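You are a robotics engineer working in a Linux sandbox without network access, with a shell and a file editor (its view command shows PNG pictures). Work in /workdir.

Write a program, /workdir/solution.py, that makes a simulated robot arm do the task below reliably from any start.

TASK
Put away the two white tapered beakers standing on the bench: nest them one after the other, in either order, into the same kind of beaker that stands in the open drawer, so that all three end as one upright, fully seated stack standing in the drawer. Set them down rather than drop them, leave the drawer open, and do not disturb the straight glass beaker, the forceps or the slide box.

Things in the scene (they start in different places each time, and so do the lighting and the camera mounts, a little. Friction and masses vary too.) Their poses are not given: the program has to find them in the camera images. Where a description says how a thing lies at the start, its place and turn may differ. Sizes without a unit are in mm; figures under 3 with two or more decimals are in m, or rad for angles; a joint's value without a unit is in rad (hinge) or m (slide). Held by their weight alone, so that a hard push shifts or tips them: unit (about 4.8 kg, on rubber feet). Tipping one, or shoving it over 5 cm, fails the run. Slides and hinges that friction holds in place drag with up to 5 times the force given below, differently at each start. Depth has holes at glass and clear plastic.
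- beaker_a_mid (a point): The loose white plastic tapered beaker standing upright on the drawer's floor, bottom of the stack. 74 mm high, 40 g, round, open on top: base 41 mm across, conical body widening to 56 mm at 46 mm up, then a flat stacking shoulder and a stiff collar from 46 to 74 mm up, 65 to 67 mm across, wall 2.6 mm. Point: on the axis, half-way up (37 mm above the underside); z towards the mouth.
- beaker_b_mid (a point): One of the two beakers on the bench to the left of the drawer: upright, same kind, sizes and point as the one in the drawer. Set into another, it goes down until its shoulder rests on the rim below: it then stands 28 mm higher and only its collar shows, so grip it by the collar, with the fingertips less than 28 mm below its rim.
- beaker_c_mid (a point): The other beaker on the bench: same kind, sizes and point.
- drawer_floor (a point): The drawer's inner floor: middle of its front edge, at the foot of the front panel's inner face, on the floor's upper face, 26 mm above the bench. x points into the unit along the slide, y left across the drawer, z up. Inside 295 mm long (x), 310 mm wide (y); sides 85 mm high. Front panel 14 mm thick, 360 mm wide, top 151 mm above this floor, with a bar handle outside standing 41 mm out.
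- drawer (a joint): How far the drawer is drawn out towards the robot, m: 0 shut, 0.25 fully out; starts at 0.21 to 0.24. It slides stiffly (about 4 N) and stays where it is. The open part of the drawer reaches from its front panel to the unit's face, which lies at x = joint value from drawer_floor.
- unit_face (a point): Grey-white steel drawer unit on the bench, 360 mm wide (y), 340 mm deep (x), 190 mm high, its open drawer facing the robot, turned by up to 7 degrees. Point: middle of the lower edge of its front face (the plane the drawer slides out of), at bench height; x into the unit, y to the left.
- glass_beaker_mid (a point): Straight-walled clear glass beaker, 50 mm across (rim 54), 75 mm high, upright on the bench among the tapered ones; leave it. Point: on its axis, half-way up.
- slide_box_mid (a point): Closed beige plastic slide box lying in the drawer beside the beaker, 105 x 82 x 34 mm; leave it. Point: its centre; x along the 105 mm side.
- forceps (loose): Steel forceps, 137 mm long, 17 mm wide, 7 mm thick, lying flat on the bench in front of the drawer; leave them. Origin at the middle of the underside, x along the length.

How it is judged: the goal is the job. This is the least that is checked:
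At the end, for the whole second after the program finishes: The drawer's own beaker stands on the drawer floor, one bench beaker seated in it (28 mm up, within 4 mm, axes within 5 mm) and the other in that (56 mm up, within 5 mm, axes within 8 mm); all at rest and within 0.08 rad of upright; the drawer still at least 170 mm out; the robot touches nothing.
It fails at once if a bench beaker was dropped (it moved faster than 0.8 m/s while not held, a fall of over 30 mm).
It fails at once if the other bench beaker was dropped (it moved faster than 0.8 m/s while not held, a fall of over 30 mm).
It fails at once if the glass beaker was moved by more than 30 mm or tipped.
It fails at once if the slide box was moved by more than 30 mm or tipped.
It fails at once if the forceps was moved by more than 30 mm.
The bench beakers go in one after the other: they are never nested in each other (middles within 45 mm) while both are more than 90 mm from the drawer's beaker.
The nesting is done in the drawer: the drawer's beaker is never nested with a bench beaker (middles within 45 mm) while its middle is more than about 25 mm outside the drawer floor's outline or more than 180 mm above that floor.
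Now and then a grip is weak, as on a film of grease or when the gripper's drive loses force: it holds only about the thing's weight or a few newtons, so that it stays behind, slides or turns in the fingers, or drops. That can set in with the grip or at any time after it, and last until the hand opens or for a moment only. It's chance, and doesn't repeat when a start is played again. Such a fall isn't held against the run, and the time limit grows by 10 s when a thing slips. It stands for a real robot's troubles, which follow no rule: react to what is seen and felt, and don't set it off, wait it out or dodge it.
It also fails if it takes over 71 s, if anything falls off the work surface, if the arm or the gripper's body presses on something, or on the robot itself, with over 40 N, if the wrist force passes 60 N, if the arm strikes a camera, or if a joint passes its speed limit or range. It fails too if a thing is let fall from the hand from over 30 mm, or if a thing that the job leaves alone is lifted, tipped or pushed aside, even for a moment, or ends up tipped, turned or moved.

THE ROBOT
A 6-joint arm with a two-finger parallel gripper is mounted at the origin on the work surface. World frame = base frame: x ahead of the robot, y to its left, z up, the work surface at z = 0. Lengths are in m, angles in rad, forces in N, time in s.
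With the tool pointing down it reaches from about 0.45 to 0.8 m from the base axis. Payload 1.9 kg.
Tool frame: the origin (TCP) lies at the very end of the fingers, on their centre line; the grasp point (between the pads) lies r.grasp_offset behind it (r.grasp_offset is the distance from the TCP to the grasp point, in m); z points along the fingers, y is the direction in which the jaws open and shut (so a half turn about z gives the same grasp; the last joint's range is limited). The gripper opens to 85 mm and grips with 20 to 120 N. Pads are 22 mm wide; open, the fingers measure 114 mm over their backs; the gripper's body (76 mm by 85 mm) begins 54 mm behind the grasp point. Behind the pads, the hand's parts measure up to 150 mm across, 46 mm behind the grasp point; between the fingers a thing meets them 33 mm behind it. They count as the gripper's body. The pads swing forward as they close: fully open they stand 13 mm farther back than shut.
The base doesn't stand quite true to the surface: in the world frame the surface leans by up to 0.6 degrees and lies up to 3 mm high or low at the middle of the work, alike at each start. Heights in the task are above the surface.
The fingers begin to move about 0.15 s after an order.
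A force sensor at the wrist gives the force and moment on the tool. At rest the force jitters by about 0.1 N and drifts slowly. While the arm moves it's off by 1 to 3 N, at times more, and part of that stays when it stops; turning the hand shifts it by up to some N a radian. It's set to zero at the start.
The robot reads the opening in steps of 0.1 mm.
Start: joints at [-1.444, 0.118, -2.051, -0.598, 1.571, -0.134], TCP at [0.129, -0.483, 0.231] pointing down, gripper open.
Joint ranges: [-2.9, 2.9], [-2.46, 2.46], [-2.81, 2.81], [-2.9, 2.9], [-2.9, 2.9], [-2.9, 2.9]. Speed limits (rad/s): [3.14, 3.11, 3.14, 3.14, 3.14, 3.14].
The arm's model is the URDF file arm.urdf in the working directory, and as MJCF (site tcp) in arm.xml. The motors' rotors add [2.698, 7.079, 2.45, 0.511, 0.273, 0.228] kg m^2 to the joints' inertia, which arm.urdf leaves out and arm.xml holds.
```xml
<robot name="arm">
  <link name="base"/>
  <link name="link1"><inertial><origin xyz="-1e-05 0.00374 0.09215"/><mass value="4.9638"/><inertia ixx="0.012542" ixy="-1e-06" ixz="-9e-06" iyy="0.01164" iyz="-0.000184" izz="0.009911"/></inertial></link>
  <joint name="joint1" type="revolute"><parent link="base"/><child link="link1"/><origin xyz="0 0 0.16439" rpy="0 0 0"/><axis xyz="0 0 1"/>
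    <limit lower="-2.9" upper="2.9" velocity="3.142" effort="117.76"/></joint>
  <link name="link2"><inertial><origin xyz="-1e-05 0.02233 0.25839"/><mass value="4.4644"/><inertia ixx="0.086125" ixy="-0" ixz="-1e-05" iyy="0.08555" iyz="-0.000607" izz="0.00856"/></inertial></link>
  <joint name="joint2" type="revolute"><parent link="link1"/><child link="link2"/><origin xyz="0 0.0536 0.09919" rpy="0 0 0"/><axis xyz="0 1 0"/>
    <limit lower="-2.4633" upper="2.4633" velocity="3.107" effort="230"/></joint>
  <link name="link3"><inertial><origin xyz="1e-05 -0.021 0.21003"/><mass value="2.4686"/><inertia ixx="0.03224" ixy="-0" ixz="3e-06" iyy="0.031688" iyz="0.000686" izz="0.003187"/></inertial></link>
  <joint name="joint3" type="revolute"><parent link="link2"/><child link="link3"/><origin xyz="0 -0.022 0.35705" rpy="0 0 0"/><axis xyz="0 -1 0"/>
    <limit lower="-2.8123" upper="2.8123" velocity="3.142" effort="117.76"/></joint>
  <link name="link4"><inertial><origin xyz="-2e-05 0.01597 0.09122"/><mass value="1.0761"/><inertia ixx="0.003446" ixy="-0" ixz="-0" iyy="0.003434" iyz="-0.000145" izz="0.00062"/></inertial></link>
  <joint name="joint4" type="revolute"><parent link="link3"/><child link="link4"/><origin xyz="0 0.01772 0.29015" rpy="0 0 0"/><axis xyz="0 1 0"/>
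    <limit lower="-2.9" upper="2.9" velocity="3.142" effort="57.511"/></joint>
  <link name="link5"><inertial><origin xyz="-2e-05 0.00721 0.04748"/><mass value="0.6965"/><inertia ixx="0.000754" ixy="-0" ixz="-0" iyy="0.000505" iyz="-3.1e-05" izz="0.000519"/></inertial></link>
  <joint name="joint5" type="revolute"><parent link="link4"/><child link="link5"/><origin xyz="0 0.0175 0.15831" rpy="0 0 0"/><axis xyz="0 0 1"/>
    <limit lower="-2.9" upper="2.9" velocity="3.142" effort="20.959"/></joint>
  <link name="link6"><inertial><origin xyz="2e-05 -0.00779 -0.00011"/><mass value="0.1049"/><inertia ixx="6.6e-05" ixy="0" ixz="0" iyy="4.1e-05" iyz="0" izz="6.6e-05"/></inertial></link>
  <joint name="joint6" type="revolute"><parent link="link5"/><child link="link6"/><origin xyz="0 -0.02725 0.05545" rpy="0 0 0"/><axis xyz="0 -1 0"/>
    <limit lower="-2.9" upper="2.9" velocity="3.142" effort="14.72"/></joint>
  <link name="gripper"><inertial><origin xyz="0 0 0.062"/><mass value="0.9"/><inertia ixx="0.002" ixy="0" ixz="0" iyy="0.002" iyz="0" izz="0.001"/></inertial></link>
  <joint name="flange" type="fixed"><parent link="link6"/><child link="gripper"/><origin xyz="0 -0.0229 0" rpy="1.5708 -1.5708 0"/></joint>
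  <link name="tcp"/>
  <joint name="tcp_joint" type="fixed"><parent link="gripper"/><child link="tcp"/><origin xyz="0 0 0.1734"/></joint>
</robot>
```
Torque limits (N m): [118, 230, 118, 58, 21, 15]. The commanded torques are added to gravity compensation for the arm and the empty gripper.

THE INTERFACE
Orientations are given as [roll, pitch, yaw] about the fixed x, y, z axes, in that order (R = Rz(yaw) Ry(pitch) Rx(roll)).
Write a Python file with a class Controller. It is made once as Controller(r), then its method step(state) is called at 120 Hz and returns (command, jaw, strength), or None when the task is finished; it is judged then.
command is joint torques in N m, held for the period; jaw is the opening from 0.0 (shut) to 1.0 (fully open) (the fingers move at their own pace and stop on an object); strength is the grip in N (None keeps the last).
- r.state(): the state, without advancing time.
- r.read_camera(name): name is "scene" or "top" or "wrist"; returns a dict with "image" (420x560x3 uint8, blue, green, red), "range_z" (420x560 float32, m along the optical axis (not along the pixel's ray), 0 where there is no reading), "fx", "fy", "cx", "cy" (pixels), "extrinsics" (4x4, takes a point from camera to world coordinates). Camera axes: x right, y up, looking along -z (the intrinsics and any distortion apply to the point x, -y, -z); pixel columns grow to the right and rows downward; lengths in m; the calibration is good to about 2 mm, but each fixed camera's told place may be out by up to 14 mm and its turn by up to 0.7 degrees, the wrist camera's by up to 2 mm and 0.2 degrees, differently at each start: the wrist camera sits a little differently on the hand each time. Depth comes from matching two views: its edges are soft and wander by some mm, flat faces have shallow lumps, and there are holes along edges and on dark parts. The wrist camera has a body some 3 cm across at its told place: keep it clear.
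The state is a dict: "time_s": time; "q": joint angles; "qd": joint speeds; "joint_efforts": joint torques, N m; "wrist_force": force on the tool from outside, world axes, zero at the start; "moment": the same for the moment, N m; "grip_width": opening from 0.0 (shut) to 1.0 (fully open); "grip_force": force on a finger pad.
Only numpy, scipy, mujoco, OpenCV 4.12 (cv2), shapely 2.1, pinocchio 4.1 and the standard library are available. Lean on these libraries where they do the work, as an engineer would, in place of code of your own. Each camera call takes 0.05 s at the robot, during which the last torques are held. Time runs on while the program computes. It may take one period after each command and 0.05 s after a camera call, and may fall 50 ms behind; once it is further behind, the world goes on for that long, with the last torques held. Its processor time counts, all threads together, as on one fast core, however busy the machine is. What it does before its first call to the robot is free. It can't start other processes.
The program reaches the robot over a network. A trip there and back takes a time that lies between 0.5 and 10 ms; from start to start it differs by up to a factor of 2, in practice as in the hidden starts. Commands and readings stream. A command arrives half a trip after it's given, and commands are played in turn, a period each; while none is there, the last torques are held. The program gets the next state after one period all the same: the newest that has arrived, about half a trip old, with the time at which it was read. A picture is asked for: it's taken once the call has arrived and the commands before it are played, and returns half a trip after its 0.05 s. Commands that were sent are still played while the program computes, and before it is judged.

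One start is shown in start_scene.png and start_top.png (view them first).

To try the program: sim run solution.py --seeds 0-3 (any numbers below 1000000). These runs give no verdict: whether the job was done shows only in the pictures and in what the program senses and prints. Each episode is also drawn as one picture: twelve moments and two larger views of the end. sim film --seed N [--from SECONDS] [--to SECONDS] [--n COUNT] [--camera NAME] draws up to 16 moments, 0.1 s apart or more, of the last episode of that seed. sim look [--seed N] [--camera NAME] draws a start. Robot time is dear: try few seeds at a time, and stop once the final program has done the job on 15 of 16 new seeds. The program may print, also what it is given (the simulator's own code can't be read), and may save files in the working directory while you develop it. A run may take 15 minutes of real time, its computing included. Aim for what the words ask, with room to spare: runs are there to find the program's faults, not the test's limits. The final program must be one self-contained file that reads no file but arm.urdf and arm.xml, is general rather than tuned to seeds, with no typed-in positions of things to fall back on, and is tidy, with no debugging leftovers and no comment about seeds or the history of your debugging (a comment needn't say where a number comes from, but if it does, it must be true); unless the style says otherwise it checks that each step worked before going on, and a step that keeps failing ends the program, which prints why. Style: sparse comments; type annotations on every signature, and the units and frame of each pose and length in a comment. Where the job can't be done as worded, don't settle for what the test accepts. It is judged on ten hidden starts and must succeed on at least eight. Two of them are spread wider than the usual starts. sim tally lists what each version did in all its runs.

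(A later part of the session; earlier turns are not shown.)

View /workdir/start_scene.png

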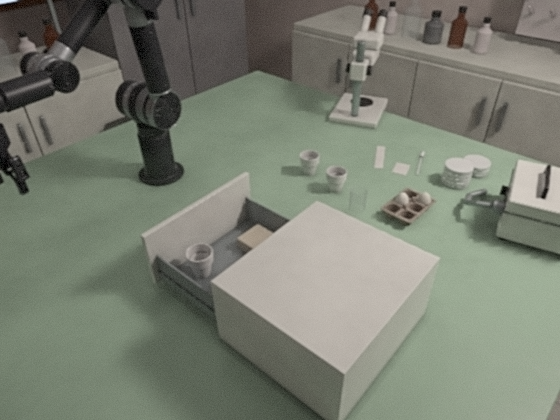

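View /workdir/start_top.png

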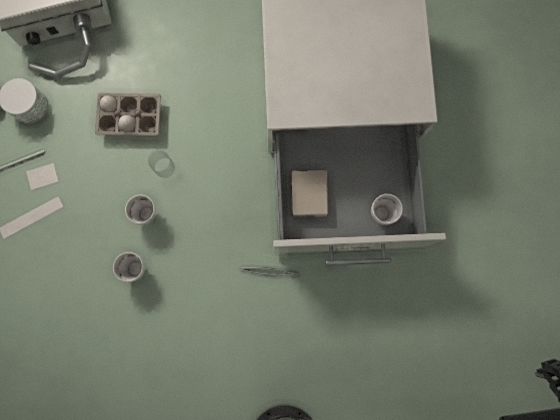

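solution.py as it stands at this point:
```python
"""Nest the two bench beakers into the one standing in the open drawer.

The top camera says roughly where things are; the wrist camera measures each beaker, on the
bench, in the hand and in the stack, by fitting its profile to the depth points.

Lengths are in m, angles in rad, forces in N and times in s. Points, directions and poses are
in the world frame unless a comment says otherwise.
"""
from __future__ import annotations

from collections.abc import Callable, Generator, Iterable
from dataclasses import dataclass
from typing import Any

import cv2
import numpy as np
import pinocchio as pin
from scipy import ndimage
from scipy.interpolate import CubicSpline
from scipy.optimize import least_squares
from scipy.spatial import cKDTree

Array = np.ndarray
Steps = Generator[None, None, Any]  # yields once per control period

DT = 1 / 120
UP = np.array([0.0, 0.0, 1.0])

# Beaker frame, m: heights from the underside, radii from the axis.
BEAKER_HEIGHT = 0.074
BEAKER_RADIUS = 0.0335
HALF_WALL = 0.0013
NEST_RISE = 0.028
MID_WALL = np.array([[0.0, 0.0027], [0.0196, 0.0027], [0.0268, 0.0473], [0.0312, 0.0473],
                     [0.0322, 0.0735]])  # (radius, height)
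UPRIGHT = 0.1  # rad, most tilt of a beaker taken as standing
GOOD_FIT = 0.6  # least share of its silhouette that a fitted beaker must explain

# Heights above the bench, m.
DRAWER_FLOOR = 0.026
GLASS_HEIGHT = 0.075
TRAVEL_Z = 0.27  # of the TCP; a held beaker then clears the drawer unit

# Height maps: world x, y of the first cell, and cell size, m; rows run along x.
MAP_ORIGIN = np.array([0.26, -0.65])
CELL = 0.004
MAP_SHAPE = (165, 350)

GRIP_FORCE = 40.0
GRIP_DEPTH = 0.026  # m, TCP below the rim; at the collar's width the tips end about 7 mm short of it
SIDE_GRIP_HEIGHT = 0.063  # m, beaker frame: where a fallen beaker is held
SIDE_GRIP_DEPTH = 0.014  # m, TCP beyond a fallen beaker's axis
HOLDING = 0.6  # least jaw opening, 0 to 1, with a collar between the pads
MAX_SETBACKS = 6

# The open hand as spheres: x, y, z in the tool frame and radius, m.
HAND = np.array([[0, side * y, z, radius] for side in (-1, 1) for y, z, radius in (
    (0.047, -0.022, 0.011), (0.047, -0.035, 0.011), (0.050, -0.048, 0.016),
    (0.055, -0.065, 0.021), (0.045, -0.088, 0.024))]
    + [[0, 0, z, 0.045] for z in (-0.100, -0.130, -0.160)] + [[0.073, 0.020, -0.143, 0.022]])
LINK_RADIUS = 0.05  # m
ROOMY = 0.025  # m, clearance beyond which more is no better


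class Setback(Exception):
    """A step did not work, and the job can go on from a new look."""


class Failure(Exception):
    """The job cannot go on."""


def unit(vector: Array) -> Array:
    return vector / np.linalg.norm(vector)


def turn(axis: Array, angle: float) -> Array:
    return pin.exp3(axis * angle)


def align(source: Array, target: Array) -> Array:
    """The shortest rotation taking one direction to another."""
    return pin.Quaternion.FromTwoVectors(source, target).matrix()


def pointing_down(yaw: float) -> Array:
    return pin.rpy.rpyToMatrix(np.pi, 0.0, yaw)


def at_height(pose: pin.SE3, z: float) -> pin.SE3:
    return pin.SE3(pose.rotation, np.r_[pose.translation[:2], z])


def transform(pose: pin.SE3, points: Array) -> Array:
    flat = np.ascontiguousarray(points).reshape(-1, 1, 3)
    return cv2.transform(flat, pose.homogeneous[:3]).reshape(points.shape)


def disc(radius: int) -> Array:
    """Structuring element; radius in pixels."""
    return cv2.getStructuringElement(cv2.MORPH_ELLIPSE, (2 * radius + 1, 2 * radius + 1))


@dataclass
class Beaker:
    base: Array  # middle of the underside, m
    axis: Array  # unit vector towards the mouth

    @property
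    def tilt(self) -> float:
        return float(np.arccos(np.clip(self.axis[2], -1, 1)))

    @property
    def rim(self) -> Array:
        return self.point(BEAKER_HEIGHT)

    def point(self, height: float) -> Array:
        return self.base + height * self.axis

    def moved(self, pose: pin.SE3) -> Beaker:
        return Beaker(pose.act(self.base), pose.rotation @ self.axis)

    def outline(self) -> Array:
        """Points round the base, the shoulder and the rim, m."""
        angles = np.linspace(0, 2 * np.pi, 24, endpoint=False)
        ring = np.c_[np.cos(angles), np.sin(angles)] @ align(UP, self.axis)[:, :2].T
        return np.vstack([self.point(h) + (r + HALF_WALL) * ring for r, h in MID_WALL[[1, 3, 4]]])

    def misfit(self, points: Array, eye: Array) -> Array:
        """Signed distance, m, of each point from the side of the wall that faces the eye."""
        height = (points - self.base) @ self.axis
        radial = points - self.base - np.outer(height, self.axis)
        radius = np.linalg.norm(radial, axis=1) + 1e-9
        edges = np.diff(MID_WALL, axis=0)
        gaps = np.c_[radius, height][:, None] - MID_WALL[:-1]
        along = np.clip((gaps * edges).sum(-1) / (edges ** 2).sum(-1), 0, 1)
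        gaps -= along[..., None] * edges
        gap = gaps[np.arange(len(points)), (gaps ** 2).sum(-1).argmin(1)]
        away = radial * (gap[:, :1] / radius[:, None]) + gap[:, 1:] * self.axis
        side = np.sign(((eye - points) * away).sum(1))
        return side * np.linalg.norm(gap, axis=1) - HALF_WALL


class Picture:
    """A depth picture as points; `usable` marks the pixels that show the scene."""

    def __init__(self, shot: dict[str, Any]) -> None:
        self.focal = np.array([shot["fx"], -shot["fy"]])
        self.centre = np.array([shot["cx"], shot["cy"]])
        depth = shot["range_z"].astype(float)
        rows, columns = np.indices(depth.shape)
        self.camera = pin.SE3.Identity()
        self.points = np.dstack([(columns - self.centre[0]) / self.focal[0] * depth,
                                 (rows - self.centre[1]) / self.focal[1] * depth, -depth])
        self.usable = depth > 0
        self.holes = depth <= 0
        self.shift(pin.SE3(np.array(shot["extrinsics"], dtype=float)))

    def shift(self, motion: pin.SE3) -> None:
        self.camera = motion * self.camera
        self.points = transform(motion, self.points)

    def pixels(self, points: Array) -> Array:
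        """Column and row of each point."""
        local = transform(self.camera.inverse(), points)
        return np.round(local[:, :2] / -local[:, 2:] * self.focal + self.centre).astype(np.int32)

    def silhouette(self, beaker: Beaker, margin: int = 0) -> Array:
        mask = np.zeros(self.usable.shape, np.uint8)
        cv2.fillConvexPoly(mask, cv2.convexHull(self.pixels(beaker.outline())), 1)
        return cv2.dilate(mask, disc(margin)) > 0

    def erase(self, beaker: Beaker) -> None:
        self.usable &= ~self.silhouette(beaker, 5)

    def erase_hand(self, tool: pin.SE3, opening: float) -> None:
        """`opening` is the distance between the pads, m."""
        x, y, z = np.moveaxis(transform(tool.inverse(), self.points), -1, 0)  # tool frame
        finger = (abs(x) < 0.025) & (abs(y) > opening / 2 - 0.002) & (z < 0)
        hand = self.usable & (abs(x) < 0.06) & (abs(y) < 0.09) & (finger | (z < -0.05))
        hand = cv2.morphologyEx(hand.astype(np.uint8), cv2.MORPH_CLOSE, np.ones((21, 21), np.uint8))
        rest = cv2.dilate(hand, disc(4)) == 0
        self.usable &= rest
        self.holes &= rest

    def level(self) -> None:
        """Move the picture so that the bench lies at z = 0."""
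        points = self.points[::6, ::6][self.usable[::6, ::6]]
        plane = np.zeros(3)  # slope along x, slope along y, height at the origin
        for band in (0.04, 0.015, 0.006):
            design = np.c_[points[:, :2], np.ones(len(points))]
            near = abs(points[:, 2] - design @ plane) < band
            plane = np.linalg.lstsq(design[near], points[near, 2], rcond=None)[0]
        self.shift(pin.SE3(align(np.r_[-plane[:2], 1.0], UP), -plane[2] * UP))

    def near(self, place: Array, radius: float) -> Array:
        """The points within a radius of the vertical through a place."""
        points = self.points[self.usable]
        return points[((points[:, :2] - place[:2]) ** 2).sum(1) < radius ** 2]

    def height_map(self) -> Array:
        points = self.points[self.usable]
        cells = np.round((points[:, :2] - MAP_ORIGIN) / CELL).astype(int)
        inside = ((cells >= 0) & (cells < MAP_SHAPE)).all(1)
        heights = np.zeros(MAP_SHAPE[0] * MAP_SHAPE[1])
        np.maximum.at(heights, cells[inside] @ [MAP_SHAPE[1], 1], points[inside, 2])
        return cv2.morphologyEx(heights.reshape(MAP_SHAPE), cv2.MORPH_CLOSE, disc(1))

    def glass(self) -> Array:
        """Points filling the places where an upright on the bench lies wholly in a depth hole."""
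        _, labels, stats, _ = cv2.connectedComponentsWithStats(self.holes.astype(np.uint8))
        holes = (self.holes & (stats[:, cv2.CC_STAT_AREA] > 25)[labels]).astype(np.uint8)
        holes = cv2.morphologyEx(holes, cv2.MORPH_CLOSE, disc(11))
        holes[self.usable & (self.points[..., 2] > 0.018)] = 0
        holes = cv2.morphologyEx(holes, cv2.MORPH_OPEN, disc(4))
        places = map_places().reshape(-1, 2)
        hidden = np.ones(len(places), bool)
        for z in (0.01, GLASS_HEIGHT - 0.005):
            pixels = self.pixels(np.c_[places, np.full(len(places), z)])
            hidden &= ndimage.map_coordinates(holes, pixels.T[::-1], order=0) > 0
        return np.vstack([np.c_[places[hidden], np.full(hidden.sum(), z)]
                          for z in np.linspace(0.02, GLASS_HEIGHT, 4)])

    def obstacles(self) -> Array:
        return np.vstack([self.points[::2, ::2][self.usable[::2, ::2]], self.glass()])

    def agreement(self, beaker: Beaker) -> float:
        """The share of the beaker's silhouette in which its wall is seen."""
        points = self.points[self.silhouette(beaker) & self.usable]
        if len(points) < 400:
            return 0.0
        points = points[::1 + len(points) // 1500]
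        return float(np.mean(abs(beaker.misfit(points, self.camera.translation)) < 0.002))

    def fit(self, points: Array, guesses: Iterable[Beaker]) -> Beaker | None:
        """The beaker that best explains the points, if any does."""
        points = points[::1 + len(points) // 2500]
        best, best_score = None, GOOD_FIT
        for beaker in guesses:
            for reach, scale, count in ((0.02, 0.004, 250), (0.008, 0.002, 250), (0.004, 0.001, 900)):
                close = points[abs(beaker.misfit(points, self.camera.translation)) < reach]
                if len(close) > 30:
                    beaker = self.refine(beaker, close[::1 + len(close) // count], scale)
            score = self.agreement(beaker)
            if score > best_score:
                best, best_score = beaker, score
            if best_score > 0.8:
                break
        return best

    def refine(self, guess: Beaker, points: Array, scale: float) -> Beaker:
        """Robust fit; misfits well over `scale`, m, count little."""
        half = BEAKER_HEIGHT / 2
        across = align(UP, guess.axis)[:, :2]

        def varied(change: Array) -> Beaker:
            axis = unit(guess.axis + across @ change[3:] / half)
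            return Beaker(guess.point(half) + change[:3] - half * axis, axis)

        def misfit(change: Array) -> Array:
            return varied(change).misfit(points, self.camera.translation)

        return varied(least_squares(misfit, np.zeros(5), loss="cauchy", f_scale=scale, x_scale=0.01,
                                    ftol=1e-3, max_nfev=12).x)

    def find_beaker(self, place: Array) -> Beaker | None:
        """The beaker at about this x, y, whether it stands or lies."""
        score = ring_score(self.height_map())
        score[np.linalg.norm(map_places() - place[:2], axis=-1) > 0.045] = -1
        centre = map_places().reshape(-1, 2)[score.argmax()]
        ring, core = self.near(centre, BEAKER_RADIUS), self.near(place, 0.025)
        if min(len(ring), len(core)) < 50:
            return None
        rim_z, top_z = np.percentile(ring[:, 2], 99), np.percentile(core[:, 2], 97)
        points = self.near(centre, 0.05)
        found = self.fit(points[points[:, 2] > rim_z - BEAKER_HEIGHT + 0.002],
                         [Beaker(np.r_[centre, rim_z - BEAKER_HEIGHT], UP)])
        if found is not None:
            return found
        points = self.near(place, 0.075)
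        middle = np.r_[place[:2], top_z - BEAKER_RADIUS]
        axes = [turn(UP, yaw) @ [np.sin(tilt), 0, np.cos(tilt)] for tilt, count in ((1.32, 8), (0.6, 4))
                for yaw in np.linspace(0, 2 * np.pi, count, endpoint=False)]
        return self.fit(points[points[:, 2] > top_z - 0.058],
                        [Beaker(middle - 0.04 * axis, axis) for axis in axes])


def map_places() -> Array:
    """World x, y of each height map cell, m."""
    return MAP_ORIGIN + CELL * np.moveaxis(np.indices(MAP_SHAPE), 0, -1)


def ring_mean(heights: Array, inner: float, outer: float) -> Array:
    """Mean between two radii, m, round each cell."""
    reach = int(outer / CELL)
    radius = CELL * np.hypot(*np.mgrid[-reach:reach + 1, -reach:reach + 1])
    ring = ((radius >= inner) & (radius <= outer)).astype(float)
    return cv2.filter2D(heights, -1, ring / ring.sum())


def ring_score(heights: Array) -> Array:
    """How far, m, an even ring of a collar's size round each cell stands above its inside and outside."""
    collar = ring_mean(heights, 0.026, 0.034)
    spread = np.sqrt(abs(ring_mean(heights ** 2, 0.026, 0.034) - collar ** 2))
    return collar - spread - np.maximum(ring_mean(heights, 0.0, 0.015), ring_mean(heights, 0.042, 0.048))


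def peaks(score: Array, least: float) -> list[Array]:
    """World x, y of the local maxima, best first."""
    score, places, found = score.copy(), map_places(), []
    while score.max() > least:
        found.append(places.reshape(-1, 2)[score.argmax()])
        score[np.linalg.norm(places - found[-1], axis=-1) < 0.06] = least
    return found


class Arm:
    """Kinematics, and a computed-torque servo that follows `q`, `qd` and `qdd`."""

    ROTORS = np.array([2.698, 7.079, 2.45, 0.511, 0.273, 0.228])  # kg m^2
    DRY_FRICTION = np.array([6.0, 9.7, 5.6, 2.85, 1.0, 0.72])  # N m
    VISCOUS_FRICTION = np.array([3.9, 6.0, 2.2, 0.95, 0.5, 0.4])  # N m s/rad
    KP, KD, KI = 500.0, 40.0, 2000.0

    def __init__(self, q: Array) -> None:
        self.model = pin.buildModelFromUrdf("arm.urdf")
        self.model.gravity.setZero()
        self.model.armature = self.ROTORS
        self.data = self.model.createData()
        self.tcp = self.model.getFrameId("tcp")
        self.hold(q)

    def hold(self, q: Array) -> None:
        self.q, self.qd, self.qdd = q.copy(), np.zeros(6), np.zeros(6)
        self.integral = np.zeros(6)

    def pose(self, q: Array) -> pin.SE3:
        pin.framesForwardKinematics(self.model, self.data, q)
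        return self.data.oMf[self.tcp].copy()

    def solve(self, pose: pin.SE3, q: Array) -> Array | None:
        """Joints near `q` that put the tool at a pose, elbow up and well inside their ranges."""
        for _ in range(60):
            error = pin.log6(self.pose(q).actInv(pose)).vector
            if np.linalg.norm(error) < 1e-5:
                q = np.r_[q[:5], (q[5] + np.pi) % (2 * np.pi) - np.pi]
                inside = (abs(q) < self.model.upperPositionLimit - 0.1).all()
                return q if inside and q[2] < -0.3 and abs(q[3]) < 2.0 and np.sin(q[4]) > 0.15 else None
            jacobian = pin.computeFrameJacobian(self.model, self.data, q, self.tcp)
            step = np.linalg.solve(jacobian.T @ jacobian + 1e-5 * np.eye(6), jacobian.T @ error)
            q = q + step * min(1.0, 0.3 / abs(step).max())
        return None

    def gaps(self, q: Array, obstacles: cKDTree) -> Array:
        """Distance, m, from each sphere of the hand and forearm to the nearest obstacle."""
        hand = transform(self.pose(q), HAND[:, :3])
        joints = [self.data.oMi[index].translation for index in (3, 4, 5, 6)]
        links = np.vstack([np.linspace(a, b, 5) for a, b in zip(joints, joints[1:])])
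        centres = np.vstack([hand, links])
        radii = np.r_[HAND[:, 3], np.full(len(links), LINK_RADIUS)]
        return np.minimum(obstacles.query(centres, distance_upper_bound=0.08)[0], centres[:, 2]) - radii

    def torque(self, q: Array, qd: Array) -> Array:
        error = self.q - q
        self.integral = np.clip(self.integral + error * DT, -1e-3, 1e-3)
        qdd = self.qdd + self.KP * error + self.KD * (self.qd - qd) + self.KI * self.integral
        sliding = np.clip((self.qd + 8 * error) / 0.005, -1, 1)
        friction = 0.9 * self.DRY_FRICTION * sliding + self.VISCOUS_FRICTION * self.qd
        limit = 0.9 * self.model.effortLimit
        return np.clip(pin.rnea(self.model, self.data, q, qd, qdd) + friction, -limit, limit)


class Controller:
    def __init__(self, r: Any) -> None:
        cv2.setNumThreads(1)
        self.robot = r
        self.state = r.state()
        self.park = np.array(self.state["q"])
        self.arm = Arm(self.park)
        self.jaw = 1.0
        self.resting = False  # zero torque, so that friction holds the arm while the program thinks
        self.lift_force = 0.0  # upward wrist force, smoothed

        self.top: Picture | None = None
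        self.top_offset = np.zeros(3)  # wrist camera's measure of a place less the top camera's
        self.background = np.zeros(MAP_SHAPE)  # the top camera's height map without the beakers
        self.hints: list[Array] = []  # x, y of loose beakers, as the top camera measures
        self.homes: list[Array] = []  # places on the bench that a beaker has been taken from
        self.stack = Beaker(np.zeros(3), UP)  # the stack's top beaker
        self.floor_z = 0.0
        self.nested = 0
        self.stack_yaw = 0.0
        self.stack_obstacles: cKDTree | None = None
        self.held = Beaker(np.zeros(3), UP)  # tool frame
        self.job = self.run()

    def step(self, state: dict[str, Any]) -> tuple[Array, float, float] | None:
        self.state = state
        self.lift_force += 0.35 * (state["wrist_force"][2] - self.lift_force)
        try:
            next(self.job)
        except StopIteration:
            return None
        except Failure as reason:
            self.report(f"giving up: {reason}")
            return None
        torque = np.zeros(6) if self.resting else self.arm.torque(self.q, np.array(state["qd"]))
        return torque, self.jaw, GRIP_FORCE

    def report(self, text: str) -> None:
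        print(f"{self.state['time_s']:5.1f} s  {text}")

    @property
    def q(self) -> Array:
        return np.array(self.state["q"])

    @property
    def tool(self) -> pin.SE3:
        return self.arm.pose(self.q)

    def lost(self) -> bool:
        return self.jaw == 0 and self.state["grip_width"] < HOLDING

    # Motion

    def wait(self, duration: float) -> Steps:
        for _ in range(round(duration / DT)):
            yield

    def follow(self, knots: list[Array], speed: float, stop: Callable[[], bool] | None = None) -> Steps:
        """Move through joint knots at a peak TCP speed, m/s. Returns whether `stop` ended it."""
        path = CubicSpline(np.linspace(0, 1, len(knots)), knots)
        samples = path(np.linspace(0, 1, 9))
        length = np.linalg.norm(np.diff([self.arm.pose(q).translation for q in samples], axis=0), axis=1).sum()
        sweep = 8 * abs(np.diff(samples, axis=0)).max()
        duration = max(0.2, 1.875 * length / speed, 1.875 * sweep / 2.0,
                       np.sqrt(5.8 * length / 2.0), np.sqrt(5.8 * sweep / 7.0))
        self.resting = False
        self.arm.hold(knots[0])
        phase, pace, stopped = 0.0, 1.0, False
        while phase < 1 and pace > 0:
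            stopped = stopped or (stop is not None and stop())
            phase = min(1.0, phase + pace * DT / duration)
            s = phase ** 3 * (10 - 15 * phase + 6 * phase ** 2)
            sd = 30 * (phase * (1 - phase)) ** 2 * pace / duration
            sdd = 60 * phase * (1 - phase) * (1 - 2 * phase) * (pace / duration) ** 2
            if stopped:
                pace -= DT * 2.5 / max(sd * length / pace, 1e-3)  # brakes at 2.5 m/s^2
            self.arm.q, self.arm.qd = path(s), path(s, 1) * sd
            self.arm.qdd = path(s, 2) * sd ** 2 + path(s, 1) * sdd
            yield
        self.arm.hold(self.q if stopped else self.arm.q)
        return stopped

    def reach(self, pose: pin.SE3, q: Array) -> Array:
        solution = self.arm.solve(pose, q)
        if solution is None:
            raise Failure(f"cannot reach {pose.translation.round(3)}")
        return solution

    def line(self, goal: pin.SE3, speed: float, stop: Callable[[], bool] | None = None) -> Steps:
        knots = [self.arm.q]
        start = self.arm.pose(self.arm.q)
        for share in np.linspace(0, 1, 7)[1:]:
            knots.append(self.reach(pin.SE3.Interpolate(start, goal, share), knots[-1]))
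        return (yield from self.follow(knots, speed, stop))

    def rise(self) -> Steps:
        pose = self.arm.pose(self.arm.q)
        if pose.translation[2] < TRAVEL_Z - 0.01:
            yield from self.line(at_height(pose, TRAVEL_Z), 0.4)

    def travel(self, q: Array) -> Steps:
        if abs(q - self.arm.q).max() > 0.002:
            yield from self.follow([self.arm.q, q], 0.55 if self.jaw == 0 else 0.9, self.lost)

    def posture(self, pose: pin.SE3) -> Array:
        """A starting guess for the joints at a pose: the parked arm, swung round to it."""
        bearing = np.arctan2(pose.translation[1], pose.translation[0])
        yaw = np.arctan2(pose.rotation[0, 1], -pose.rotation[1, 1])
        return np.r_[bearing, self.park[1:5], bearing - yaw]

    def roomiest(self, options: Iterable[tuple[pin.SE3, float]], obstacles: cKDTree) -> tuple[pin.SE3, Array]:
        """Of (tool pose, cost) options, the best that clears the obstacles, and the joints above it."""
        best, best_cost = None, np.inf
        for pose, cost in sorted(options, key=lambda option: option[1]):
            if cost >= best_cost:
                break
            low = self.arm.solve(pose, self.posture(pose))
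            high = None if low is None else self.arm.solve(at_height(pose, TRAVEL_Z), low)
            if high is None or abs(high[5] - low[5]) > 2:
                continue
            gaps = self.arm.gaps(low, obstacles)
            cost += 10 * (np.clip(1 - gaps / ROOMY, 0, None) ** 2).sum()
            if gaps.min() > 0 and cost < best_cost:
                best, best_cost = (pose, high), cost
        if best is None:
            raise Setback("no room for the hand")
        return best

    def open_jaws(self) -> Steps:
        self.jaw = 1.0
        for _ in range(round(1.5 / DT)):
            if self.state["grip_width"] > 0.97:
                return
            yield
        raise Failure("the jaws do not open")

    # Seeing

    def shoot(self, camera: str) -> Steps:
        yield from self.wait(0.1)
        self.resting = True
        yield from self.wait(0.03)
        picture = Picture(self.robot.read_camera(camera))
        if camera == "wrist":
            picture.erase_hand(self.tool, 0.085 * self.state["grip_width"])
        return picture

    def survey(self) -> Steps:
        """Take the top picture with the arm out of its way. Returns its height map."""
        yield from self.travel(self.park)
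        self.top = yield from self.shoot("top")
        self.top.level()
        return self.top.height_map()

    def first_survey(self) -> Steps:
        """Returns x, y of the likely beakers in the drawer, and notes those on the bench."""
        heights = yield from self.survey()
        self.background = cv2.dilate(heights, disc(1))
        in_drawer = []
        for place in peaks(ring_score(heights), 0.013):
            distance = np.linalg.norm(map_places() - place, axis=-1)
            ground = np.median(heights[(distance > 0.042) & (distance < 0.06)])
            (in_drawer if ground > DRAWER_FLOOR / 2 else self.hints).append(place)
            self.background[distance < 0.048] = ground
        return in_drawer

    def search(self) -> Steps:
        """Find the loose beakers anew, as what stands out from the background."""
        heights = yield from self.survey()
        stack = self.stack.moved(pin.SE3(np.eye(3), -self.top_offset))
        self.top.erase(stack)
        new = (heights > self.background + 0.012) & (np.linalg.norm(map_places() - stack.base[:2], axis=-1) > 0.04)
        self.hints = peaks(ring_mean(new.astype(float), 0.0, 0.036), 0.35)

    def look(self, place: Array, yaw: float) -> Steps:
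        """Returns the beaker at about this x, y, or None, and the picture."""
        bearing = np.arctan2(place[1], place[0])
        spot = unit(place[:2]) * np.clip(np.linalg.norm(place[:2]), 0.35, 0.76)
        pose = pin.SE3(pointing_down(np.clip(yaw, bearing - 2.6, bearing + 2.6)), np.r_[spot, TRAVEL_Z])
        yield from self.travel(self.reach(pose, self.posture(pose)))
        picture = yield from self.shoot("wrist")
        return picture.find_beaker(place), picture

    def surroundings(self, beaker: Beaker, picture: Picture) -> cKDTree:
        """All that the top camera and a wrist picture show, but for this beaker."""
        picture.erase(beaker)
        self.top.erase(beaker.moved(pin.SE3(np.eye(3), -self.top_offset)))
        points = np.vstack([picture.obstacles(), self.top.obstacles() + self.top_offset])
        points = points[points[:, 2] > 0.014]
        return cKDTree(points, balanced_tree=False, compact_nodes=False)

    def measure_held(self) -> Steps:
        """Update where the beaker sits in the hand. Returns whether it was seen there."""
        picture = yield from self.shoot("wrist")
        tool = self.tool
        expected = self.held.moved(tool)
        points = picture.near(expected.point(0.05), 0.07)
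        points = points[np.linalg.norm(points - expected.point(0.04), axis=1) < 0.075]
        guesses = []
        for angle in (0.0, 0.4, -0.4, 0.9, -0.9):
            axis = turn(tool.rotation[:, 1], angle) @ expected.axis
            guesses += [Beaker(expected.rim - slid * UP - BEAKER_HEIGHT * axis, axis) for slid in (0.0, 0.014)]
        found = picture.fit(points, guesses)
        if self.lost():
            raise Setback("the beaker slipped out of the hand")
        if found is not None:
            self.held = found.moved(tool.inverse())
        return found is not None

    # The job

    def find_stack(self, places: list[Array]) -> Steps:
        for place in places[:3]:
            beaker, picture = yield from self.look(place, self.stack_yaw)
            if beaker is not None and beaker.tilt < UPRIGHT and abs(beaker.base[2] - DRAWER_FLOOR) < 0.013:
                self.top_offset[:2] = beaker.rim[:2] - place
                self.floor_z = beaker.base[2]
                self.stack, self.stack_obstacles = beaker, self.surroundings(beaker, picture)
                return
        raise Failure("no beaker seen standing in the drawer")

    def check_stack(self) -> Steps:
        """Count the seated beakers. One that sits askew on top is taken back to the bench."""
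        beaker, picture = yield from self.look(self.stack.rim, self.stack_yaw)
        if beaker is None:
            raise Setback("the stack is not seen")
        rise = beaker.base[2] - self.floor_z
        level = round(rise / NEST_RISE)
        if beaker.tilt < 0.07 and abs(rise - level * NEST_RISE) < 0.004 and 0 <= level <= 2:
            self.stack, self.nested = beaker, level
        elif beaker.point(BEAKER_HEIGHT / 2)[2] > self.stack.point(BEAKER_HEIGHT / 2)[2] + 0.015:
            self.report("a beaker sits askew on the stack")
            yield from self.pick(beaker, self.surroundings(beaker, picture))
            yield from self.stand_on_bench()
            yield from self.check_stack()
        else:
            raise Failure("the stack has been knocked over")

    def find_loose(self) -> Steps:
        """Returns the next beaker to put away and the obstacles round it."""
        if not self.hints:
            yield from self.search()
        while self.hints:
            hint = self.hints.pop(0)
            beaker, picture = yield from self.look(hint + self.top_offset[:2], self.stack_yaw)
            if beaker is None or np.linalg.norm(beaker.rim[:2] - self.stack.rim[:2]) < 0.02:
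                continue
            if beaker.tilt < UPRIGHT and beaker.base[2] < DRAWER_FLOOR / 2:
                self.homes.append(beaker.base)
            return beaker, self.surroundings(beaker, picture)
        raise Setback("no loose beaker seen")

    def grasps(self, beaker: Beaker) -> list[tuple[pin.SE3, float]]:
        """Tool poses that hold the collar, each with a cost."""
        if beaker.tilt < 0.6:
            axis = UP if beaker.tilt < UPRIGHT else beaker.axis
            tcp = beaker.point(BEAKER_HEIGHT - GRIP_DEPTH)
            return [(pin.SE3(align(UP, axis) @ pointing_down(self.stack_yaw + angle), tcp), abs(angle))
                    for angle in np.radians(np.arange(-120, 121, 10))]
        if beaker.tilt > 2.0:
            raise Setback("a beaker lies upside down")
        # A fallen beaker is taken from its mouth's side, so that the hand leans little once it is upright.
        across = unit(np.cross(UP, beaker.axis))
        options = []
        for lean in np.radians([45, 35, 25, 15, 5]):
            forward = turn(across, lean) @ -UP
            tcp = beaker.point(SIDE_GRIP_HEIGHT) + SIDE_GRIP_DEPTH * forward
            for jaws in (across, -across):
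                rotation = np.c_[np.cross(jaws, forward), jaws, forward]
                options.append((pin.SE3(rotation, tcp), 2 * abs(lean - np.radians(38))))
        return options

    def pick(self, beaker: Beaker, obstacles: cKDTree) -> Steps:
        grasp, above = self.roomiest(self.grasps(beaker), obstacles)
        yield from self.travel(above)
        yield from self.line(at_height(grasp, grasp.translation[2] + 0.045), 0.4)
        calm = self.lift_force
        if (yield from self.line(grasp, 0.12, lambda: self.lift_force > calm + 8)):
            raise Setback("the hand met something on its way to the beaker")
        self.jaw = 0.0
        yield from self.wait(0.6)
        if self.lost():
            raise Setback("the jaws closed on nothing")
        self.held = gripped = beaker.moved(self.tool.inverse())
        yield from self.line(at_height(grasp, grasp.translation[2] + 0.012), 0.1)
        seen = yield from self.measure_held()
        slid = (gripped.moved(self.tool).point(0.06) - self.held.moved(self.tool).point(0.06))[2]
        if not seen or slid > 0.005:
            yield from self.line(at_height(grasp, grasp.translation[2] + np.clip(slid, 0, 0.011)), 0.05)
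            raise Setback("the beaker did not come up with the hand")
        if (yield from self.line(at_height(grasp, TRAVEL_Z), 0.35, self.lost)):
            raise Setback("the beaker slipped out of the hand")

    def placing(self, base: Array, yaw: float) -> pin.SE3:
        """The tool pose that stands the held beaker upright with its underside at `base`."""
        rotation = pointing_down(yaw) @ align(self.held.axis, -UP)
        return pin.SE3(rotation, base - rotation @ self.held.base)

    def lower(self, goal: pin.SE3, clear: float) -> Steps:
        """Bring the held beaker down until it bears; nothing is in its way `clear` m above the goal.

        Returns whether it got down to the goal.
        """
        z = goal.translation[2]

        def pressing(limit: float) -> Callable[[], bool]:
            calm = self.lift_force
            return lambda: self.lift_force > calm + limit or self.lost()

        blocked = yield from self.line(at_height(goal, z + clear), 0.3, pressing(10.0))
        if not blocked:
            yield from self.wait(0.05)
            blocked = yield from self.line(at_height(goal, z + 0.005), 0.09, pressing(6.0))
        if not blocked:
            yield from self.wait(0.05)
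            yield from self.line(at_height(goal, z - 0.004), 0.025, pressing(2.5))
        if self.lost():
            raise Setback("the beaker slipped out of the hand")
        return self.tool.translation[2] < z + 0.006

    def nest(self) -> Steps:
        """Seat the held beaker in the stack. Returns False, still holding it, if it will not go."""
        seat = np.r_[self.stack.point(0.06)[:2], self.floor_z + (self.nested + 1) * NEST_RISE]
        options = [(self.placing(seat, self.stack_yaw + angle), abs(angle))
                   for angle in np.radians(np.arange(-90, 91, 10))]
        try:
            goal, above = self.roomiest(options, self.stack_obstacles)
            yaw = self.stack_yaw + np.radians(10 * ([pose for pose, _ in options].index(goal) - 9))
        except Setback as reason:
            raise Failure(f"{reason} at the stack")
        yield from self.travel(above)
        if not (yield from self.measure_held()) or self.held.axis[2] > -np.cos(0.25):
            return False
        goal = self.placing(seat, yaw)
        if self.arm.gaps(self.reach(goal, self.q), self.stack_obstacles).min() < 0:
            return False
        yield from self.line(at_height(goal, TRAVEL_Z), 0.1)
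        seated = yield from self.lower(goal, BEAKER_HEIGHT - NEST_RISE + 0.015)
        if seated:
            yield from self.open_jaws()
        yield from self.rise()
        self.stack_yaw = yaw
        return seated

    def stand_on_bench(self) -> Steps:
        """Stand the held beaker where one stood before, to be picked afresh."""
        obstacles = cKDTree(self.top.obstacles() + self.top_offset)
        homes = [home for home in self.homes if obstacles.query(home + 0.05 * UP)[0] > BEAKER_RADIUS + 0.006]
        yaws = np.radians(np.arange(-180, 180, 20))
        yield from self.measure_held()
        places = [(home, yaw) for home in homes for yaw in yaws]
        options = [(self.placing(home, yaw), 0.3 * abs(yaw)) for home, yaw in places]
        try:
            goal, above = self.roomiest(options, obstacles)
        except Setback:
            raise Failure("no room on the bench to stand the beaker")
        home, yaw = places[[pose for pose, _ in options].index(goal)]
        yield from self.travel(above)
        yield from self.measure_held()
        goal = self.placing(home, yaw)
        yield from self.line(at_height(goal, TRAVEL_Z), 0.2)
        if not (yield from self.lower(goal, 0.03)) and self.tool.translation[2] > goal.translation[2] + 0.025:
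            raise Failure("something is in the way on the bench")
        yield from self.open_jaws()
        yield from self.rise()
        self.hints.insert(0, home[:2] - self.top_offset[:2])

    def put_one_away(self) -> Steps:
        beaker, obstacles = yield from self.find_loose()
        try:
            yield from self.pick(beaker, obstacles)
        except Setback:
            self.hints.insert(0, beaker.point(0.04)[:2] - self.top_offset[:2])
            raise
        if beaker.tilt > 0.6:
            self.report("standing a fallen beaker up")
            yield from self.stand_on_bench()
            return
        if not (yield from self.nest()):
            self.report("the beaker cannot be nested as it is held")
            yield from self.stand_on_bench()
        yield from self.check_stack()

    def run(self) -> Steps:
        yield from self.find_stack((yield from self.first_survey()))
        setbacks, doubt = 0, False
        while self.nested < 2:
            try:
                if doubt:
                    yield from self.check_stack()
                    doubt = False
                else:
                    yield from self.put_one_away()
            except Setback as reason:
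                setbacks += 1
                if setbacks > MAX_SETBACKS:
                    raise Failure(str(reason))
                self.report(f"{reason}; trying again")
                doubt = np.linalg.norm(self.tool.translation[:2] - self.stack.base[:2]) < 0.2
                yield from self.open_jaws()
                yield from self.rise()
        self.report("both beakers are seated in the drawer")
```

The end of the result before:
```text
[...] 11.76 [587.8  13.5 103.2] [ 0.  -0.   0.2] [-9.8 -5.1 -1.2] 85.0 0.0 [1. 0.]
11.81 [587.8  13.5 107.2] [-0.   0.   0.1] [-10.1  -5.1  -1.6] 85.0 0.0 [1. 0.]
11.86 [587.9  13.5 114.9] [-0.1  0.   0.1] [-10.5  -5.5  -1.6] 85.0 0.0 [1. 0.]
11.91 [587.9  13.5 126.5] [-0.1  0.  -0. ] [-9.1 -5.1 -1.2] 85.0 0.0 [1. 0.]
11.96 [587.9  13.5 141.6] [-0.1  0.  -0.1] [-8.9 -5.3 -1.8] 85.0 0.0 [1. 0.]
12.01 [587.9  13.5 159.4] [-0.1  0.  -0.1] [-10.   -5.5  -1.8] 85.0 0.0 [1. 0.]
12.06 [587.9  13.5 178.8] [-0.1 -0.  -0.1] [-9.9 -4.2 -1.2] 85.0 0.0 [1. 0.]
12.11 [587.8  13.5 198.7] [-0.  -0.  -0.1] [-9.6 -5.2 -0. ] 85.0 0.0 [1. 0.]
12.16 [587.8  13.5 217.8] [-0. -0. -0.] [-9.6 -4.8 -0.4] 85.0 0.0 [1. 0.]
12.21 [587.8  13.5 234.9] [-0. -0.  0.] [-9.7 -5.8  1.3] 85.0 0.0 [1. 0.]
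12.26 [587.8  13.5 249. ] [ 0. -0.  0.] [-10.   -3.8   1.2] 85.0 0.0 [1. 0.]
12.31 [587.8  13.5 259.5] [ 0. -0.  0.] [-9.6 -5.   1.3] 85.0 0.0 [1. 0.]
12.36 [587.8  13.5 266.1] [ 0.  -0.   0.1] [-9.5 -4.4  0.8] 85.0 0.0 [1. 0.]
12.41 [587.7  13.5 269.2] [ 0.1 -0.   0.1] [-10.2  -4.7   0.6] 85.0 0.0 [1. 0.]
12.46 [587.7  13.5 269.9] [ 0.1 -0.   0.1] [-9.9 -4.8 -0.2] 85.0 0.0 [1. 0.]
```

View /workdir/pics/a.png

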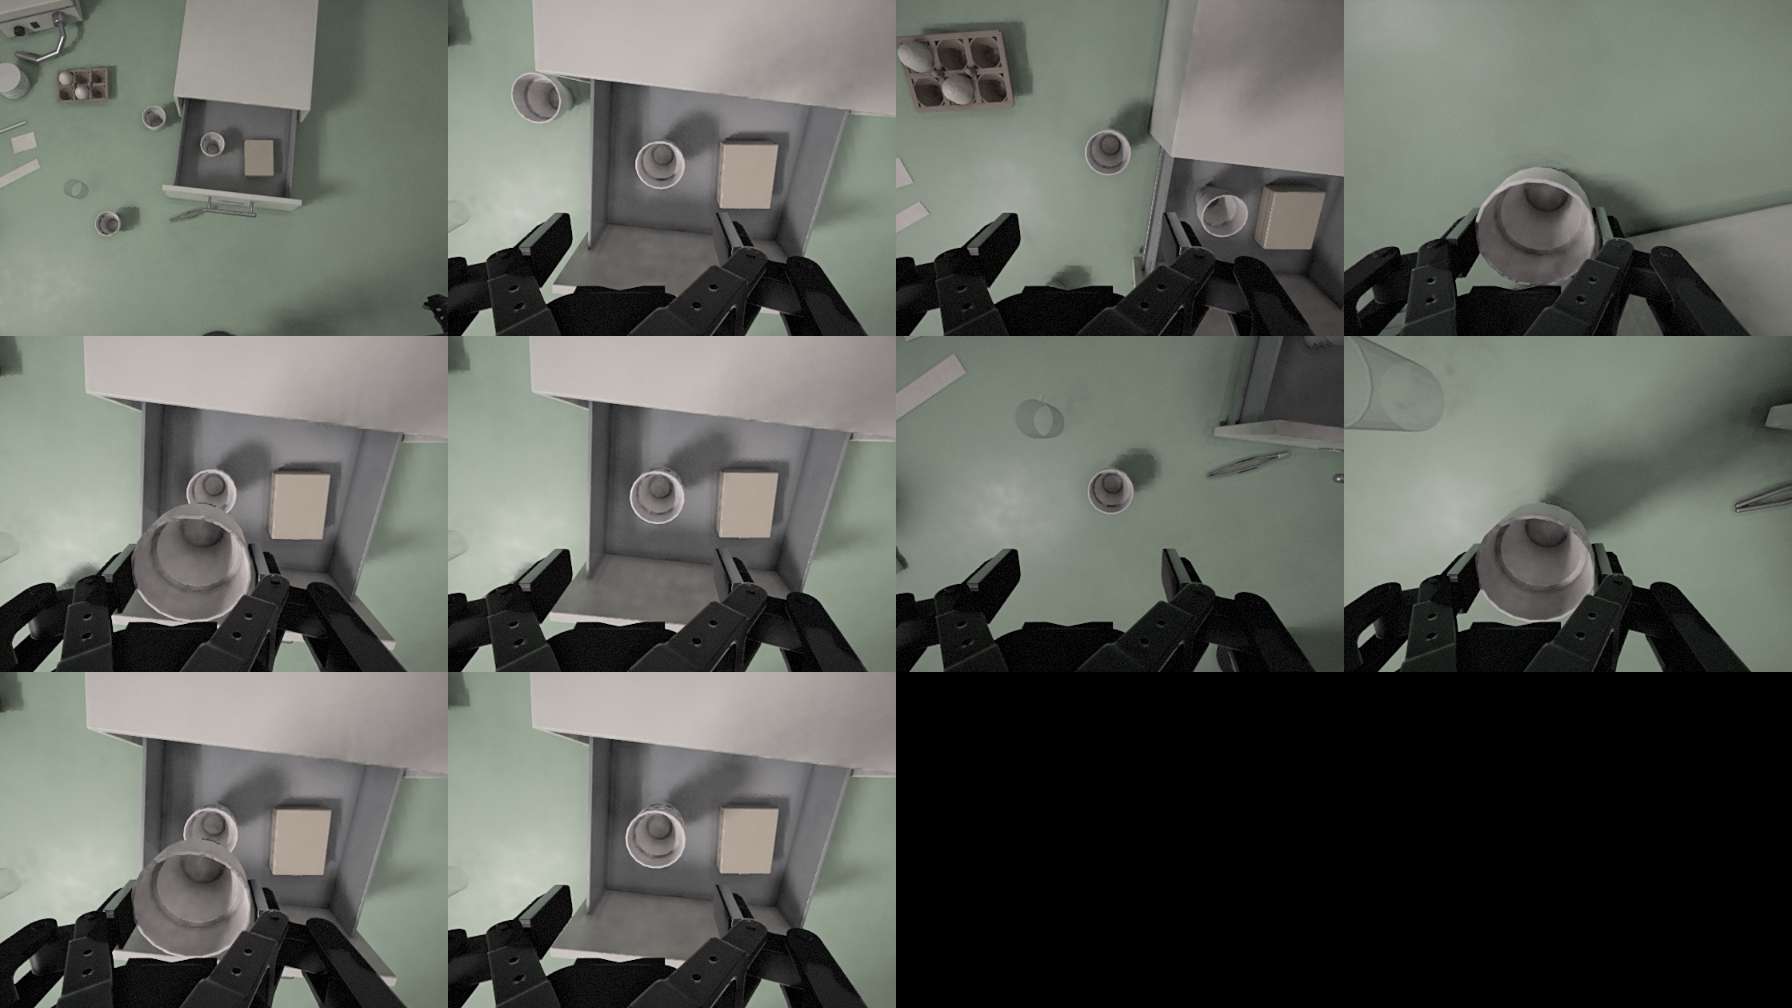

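```bash
cd /workdir; sed -i 's/^GRIP_FORCE = 40.0/GRIP_FORCE = 30.0/' solution.py; cat solution.py devtail.py > dev.py; sim run dev.py --seeds 2-7 | sed 's/Beaker(base=array//; s/axis=array//'
```

```text
seed 2: ran (26.08 s, 0.11 s of it while the program computed)
  peaks (forces smoothed over 0.04 s; joint_speed as a share of its limit): {'wrist_N': 20.93, 'joint_speed': 0.44}
  printed:
      1.5 s  look [ 0.544 -0.286] -> ([ 0.5278, -0.287 ,  0.0281]), ([-0.0062, -0.0009,  1.    ])) 0.93
      3.2 s  look [0.5954 0.3769] -> ([ 0.5945,  0.3702, -0.0008]), ([-0.0006,  0.0025,  1.    ])) 0.89
      3.2 s  room rpy [ 3.1416 -0.      0.    ] gap 0.058
      6.0 s  held True ([0.0001, 0.0012, 0.0489]), ([ 0.0069, -0.0023, -1.    ])) w=64.5 f=33.4
      7.1 s  room rpy [-3.1393 -0.0069 -0.    ] gap 0.053
      9.6 s  held True ([0.    , 0.0012, 0.0489]), ([ 0.0078, -0.0036, -1.    ])) w=64.5 f=33.4
     12.2 s  lower True err [ 0.0003 -0.0001 -0.0006]
     13.6 s  look [ 0.5274 -0.2871] -> ([ 0.5276, -0.2875,  0.056 ]), ([0.0024, 0.002 , 1.    ])) 0.92
     15.1 s  look [0.6594 0.2249] -> ([ 0.6578,  0.22  , -0.0002]), ([-0.0024, -0.0008,  1.    ])) 0.91
     15.1 s  room rpy [ 3.1416 -0.      0.    ] gap 0.059
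     17.9 s  held True ([-0.0003,  0.0012,  0.0491]), ([ 0.0084, -0.0031, -1.    ])) w=66.0 f=33.6
     19.1 s  room rpy [-3.1385 -0.0084 -0.    ] gap 0.066
     21.1 s  held True ([-0.0002,  0.0013,  0.0491]), ([ 0.008 , -0.0068, -0.9999])) w=66.0 f=33.6
     23.5 s  lower True err [ 0.0002 -0.0001 -0.0005]
     24.7 s  look [ 0.5278 -0.2873] -> ([ 0.5286, -0.2878,  0.084 ]), ([-0.0065,  0.006 ,  1.    ])) 0.91
     24.7 s  both beakers are seated in the drawer
    data/r17992187049.pk
seed 3: ran (8.41 s, 0.06 s of it while the program computed)
  peaks (forces smoothed over 0.04 s; joint_speed as a share of its limit): {'wrist_N': 21.98, 'joint_speed': 0.52}
  printed:
      1.6 s  look [ 0.552 -0.102] -> ([ 0.5496, -0.0901,  0.0268]), ([-0.0051,  0.0051,  1.    ])) 0.89
      3.1 s  look [0.4612 0.4103] -> ([ 0.4617,  0.4035, -0.001 ]), ([-0.004 , -0.0109,  0.9999])) 0.87
      3.1 s  room rpy [ 3.1416 -0.      0.    ] gap 0.058
      5.9 s  held True ([-0.0004,  0.0006,  0.0482]), ([ 0.0129,  0.0028, -0.9999])) w=65.3 f=33.5
      7.1 s  giving up: no room for the hand at the stack
    data/r17992186388.pk
seed 4: ran (24.27 s, 0.22 s of it while the program computed)
  peaks (forces smoothed over 0.04 s; joint_speed as a share of its limit): {'wrist_N': 21.75, 'joint_speed': 0.49}
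  printed:
      1.6 s  look [ 0.6   -0.154] -> ([ 0.606 , -0.1551,  0.0258]), ([ 0.0014, -0.0012,  1.    ])) 0.91
      3.1 s  look [0.5741 0.3009] -> ([ 0.5707,  0.2979, -0.0022]), ([-0.0021, -0.0001,  1.    ])) 0.9
      3.1 s  room rpy [ 3.1416 -0.      0.    ] gap 0.035
      5.9 s  held True ([0.0004, 0.0007, 0.0486]), ([ 0.009 ,  0.0011, -1.    ])) w=65.3 f=33.5
      7.1 s  room rpy [ 3.1405 -0.009   0.    ] gap 0.047
      8.8 s  held True ([0.0004, 0.0005, 0.049 ]), ([ 0.0145,  0.0053, -0.9999])) w=64.4 f=23.5
     11.5 s  lower True err [ 0.0002 -0.0002 -0.0014]
     12.9 s  look [ 0.6061 -0.1551] -> ([ 0.6051, -0.1549,  0.0535]), ([0.0013, 0.0037, 1.    ])) 0.92
     14.0 s  look [0.6581 0.1449] -> ([ 0.6569,  0.1471, -0.0017]), ([ 0.003 , -0.0066,  1.    ])) 0.88
     14.0 s  room rpy [ 3.1416 -0.      0.    ] gap 0.057
     16.9 s  held True ([0.0003, 0.0007, 0.0488]), ([ 0.0073,  0.0014, -1.    ])) w=66.0 f=33.6
     18.1 s  room rpy [ 3.1401 -0.0073  0.    ] gap 0.067
     19.2 s  held True ([0.0002, 0.0007, 0.0488]), ([ 0.0084,  0.0019, -1.    ])) w=66.0 f=33.6
     21.6 s  lower True err [ 0.0002  0.     -0.0003]
     22.9 s  look [ 0.6052 -0.1546] -> ([ 0.6044, -0.1542,  0.0815]), ([ 0.0122, -0.0004,  0.9999])) 0.94
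     22.9 s  both beakers are seated in the drawer
    data/r17992186978.pk
seed 5: ran (24.82 s, 0.05 s of it while the program computed)
  peaks (forces smoothed over 0.04 s; joint_speed as a share of its limit): {'wrist_N': 21.62, 'joint_speed': 0.51}
  printed:
      1.7 s  look [ 0.612 -0.086] -> ([ 0.6107, -0.0852,  0.0265]), ([-0.013 ,  0.0158,  0.9998])) 0.9
      2.9 s  look [0.6298 0.228 ] -> ([ 0.6283,  0.2241, -0.0008]), ([-0.0052, -0.0004,  1.    ])) 0.9
      2.9 s  room rpy [ 3.1416 -0.      0.    ] gap 0.058
      5.6 s  held True ([0.    , 0.001 , 0.0489]), ([ 0.0033,  0.004 , -1.    ])) w=65.1 f=33.5
      6.8 s  room rpy [ 3.1376 -0.0033  0.    ] gap 0.033
      8.0 s  held True ([-0.0001,  0.001 ,  0.0489]), ([ 0.0055,  0.0047, -1.    ])) w=65.1 f=33.5
     10.6 s  lower True err [ 0.0003  0.     -0.0004]
     12.0 s  look [ 0.6098 -0.084 ] -> ([ 0.6107, -0.0846,  0.0546]), ([-0.0072,  0.007 ,  0.9999])) 0.91
     13.6 s  look [0.4018 0.476 ] -> ([ 0.4   ,  0.4657, -0.0014]), ([0.0018, 0.0096, 1.    ])) 0.88
     13.6 s  room rpy [ 3.1416 -0.      0.    ] gap 0.058
     16.4 s  held True ([-0.0003,  0.0014,  0.049 ]), ([ 0.0061, -0.0006, -1.    ])) w=66.1 f=33.6
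     17.6 s  room rpy [-3.141  -0.0061 -0.    ] gap 0.050
     19.8 s  held True ([-0.0002,  0.0012,  0.049 ]), ([ 0.005 ,  0.0008, -1.    ])) w=66.1 f=33.6
     22.2 s  lower True err [ 0.0003 -0.0001 -0.0004]
     23.5 s  look [ 0.6102 -0.0841] -> ([ 0.6108, -0.0846,  0.0827]), ([-0.0074,  0.0045,  1.    ])) 0.93
     23.5 s  both beakers are seated in the drawer
    data/r17992186962.pk
seed 6: ran (25.42 s, 0.16 s of it while the program computed)
  peaks (forces smoothed over 0.04 s; joint_speed as a share of its limit): {'wrist_N': 26.15, 'joint_speed': 0.53}
  printed:
      1.4 s  look [ 0.476 -0.242] -> ([ 0.4764, -0.2388,  0.0294]), ([-0.    ,  0.0091,  1.    ])) 0.9
      3.0 s  look [0.4284 0.2379] -> ([0.4308, 0.2371, 0.0017]), ([-0.0048,  0.0122,  0.9999])) 0.89
      3.0 s  room rpy [ 3.1416 -0.      0.    ] gap 0.023
      5.8 s  held True ([0.0001, 0.0009, 0.0491]), ([ 0.0101,  0.0088, -0.9999])) w=66.0 f=33.6
      6.9 s  room rpy [ 3.1328 -0.0101  0.    ] gap 0.024
      8.8 s  held True ([0.0003, 0.0011, 0.049 ]), ([ 0.0056,  0.004 , -1.    ])) w=66.1 f=29.6
     11.3 s  lower True err [ 0.0002 -0.     -0.0008]
     12.7 s  look [ 0.4764 -0.2381] -> ([ 0.476 , -0.2382,  0.0575]), ([-0.001 ,  0.0086,  1.    ])) 0.91
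     14.2 s  look [0.3764 0.3299] -> ([0.3822, 0.3303, 0.0012]), ([-0.0033, -0.0054,  1.    ])) 0.89
     14.2 s  room rpy [ 3.1416 -0.      0.    ] gap 0.060
     17.0 s  held True ([-0.0004,  0.001 ,  0.0489]), ([ 0.0123,  0.0068, -0.9999])) w=65.0 f=33.5
     18.2 s  room rpy [ 3.1348 -0.0123  0.    ] gap 0.044
     20.4 s  held True ([-0.0002,  0.001 ,  0.0487]), ([ 0.009 ,  0.0059, -0.9999])) w=65.0 f=33.6
     22.8 s  lower True err [ 0.0003 -0.0002 -0.0004]
     24.1 s  look [ 0.4759 -0.2376] -> ([ 0.4761, -0.2377,  0.0854]), ([-0.003 , -0.0004,  1.    ])) 0.93
     24.1 s  both beakers are seated in the drawer
    data/r17992187278.pk
seed 7: ran (24.6 s, 0.06 s of it while the program computed)
  peaks (forces smoothed over 0.04 s; joint_speed as a share of its limit): {'wrist_N': 22.85, 'joint_speed': 0.55}
  printed:
      1.7 s  look [ 0.604 -0.086] -> ([ 0.5979, -0.0857,  0.027 ]), ([0.0019, 0.0116, 0.9999])) 0.9
      2.9 s  look [0.5181 0.2592] -> ([ 0.5246,  0.256 , -0.0001]), ([-0.0014,  0.0077,  1.    ])) 0.9
      2.9 s  room rpy [ 3.1416  0.     -0.5236] gap 0.020
      6.1 s  held True ([0.0003, 0.0001, 0.0486]), ([ 0.0051,  0.0003, -1.    ])) w=65.0 f=33.5
      7.3 s  room rpy [ 3.1413 -0.0051  0.    ] gap 0.025
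      8.7 s  held True ([0.0002, 0.0001, 0.0485]), ([ 0.0075,  0.0001, -1.    ])) w=65.0 f=33.5
     11.2 s  lower True err [0.0003 0.0001 0.0002]
     12.6 s  look [ 0.5981 -0.0848] -> ([ 0.5972, -0.0852,  0.0551]), ([0.0132, 0.0021, 0.9999])) 0.92
     14.0 s  look [0.4301 0.3112] -> ([ 0.4321,  0.3046, -0.0001]), ([ 0.0024, -0.0028,  1.    ])) 0.9
     14.0 s  room rpy [ 3.1416 -0.      0.    ] gap 0.059
     16.8 s  held True ([0.0005, 0.0002, 0.0483]), ([ 0.0068, -0.0018, -1.    ])) w=64.1 f=33.3
     18.0 s  room rpy [-3.1398 -0.0068 -0.    ] gap 0.044
     19.6 s  held True ([0.0005, 0.0001, 0.0483]), ([ 0.0062,  0.0003, -1.    ])) w=64.1 f=33.3
     22.0 s  lower True err [ 0.0003 -0.0001  0.    ]
     23.2 s  look [ 0.5981 -0.085 ] -> ([ 0.5977, -0.0852,  0.0831]), ([0.0078, 0.    , 1.    ])) 0.91
     23.2 s  both beakers are seated in the drawer
    data/r17992187842.pk
seed 2 drawn, picture: /workdir/pics/film_10_2.png
seed 3 drawn, picture: /workdir/pics/film_10_3.png
seed 4 drawn, picture: /workdir/pics/film_10_4.png
seed 5 drawn, picture: /workdir/pics/film_10_5.png
seed 6 drawn, picture: /workdir/pics/film_10_6.png
seed 7 drawn, picture: /workdir/pics/film_10_7.png
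6 run
```

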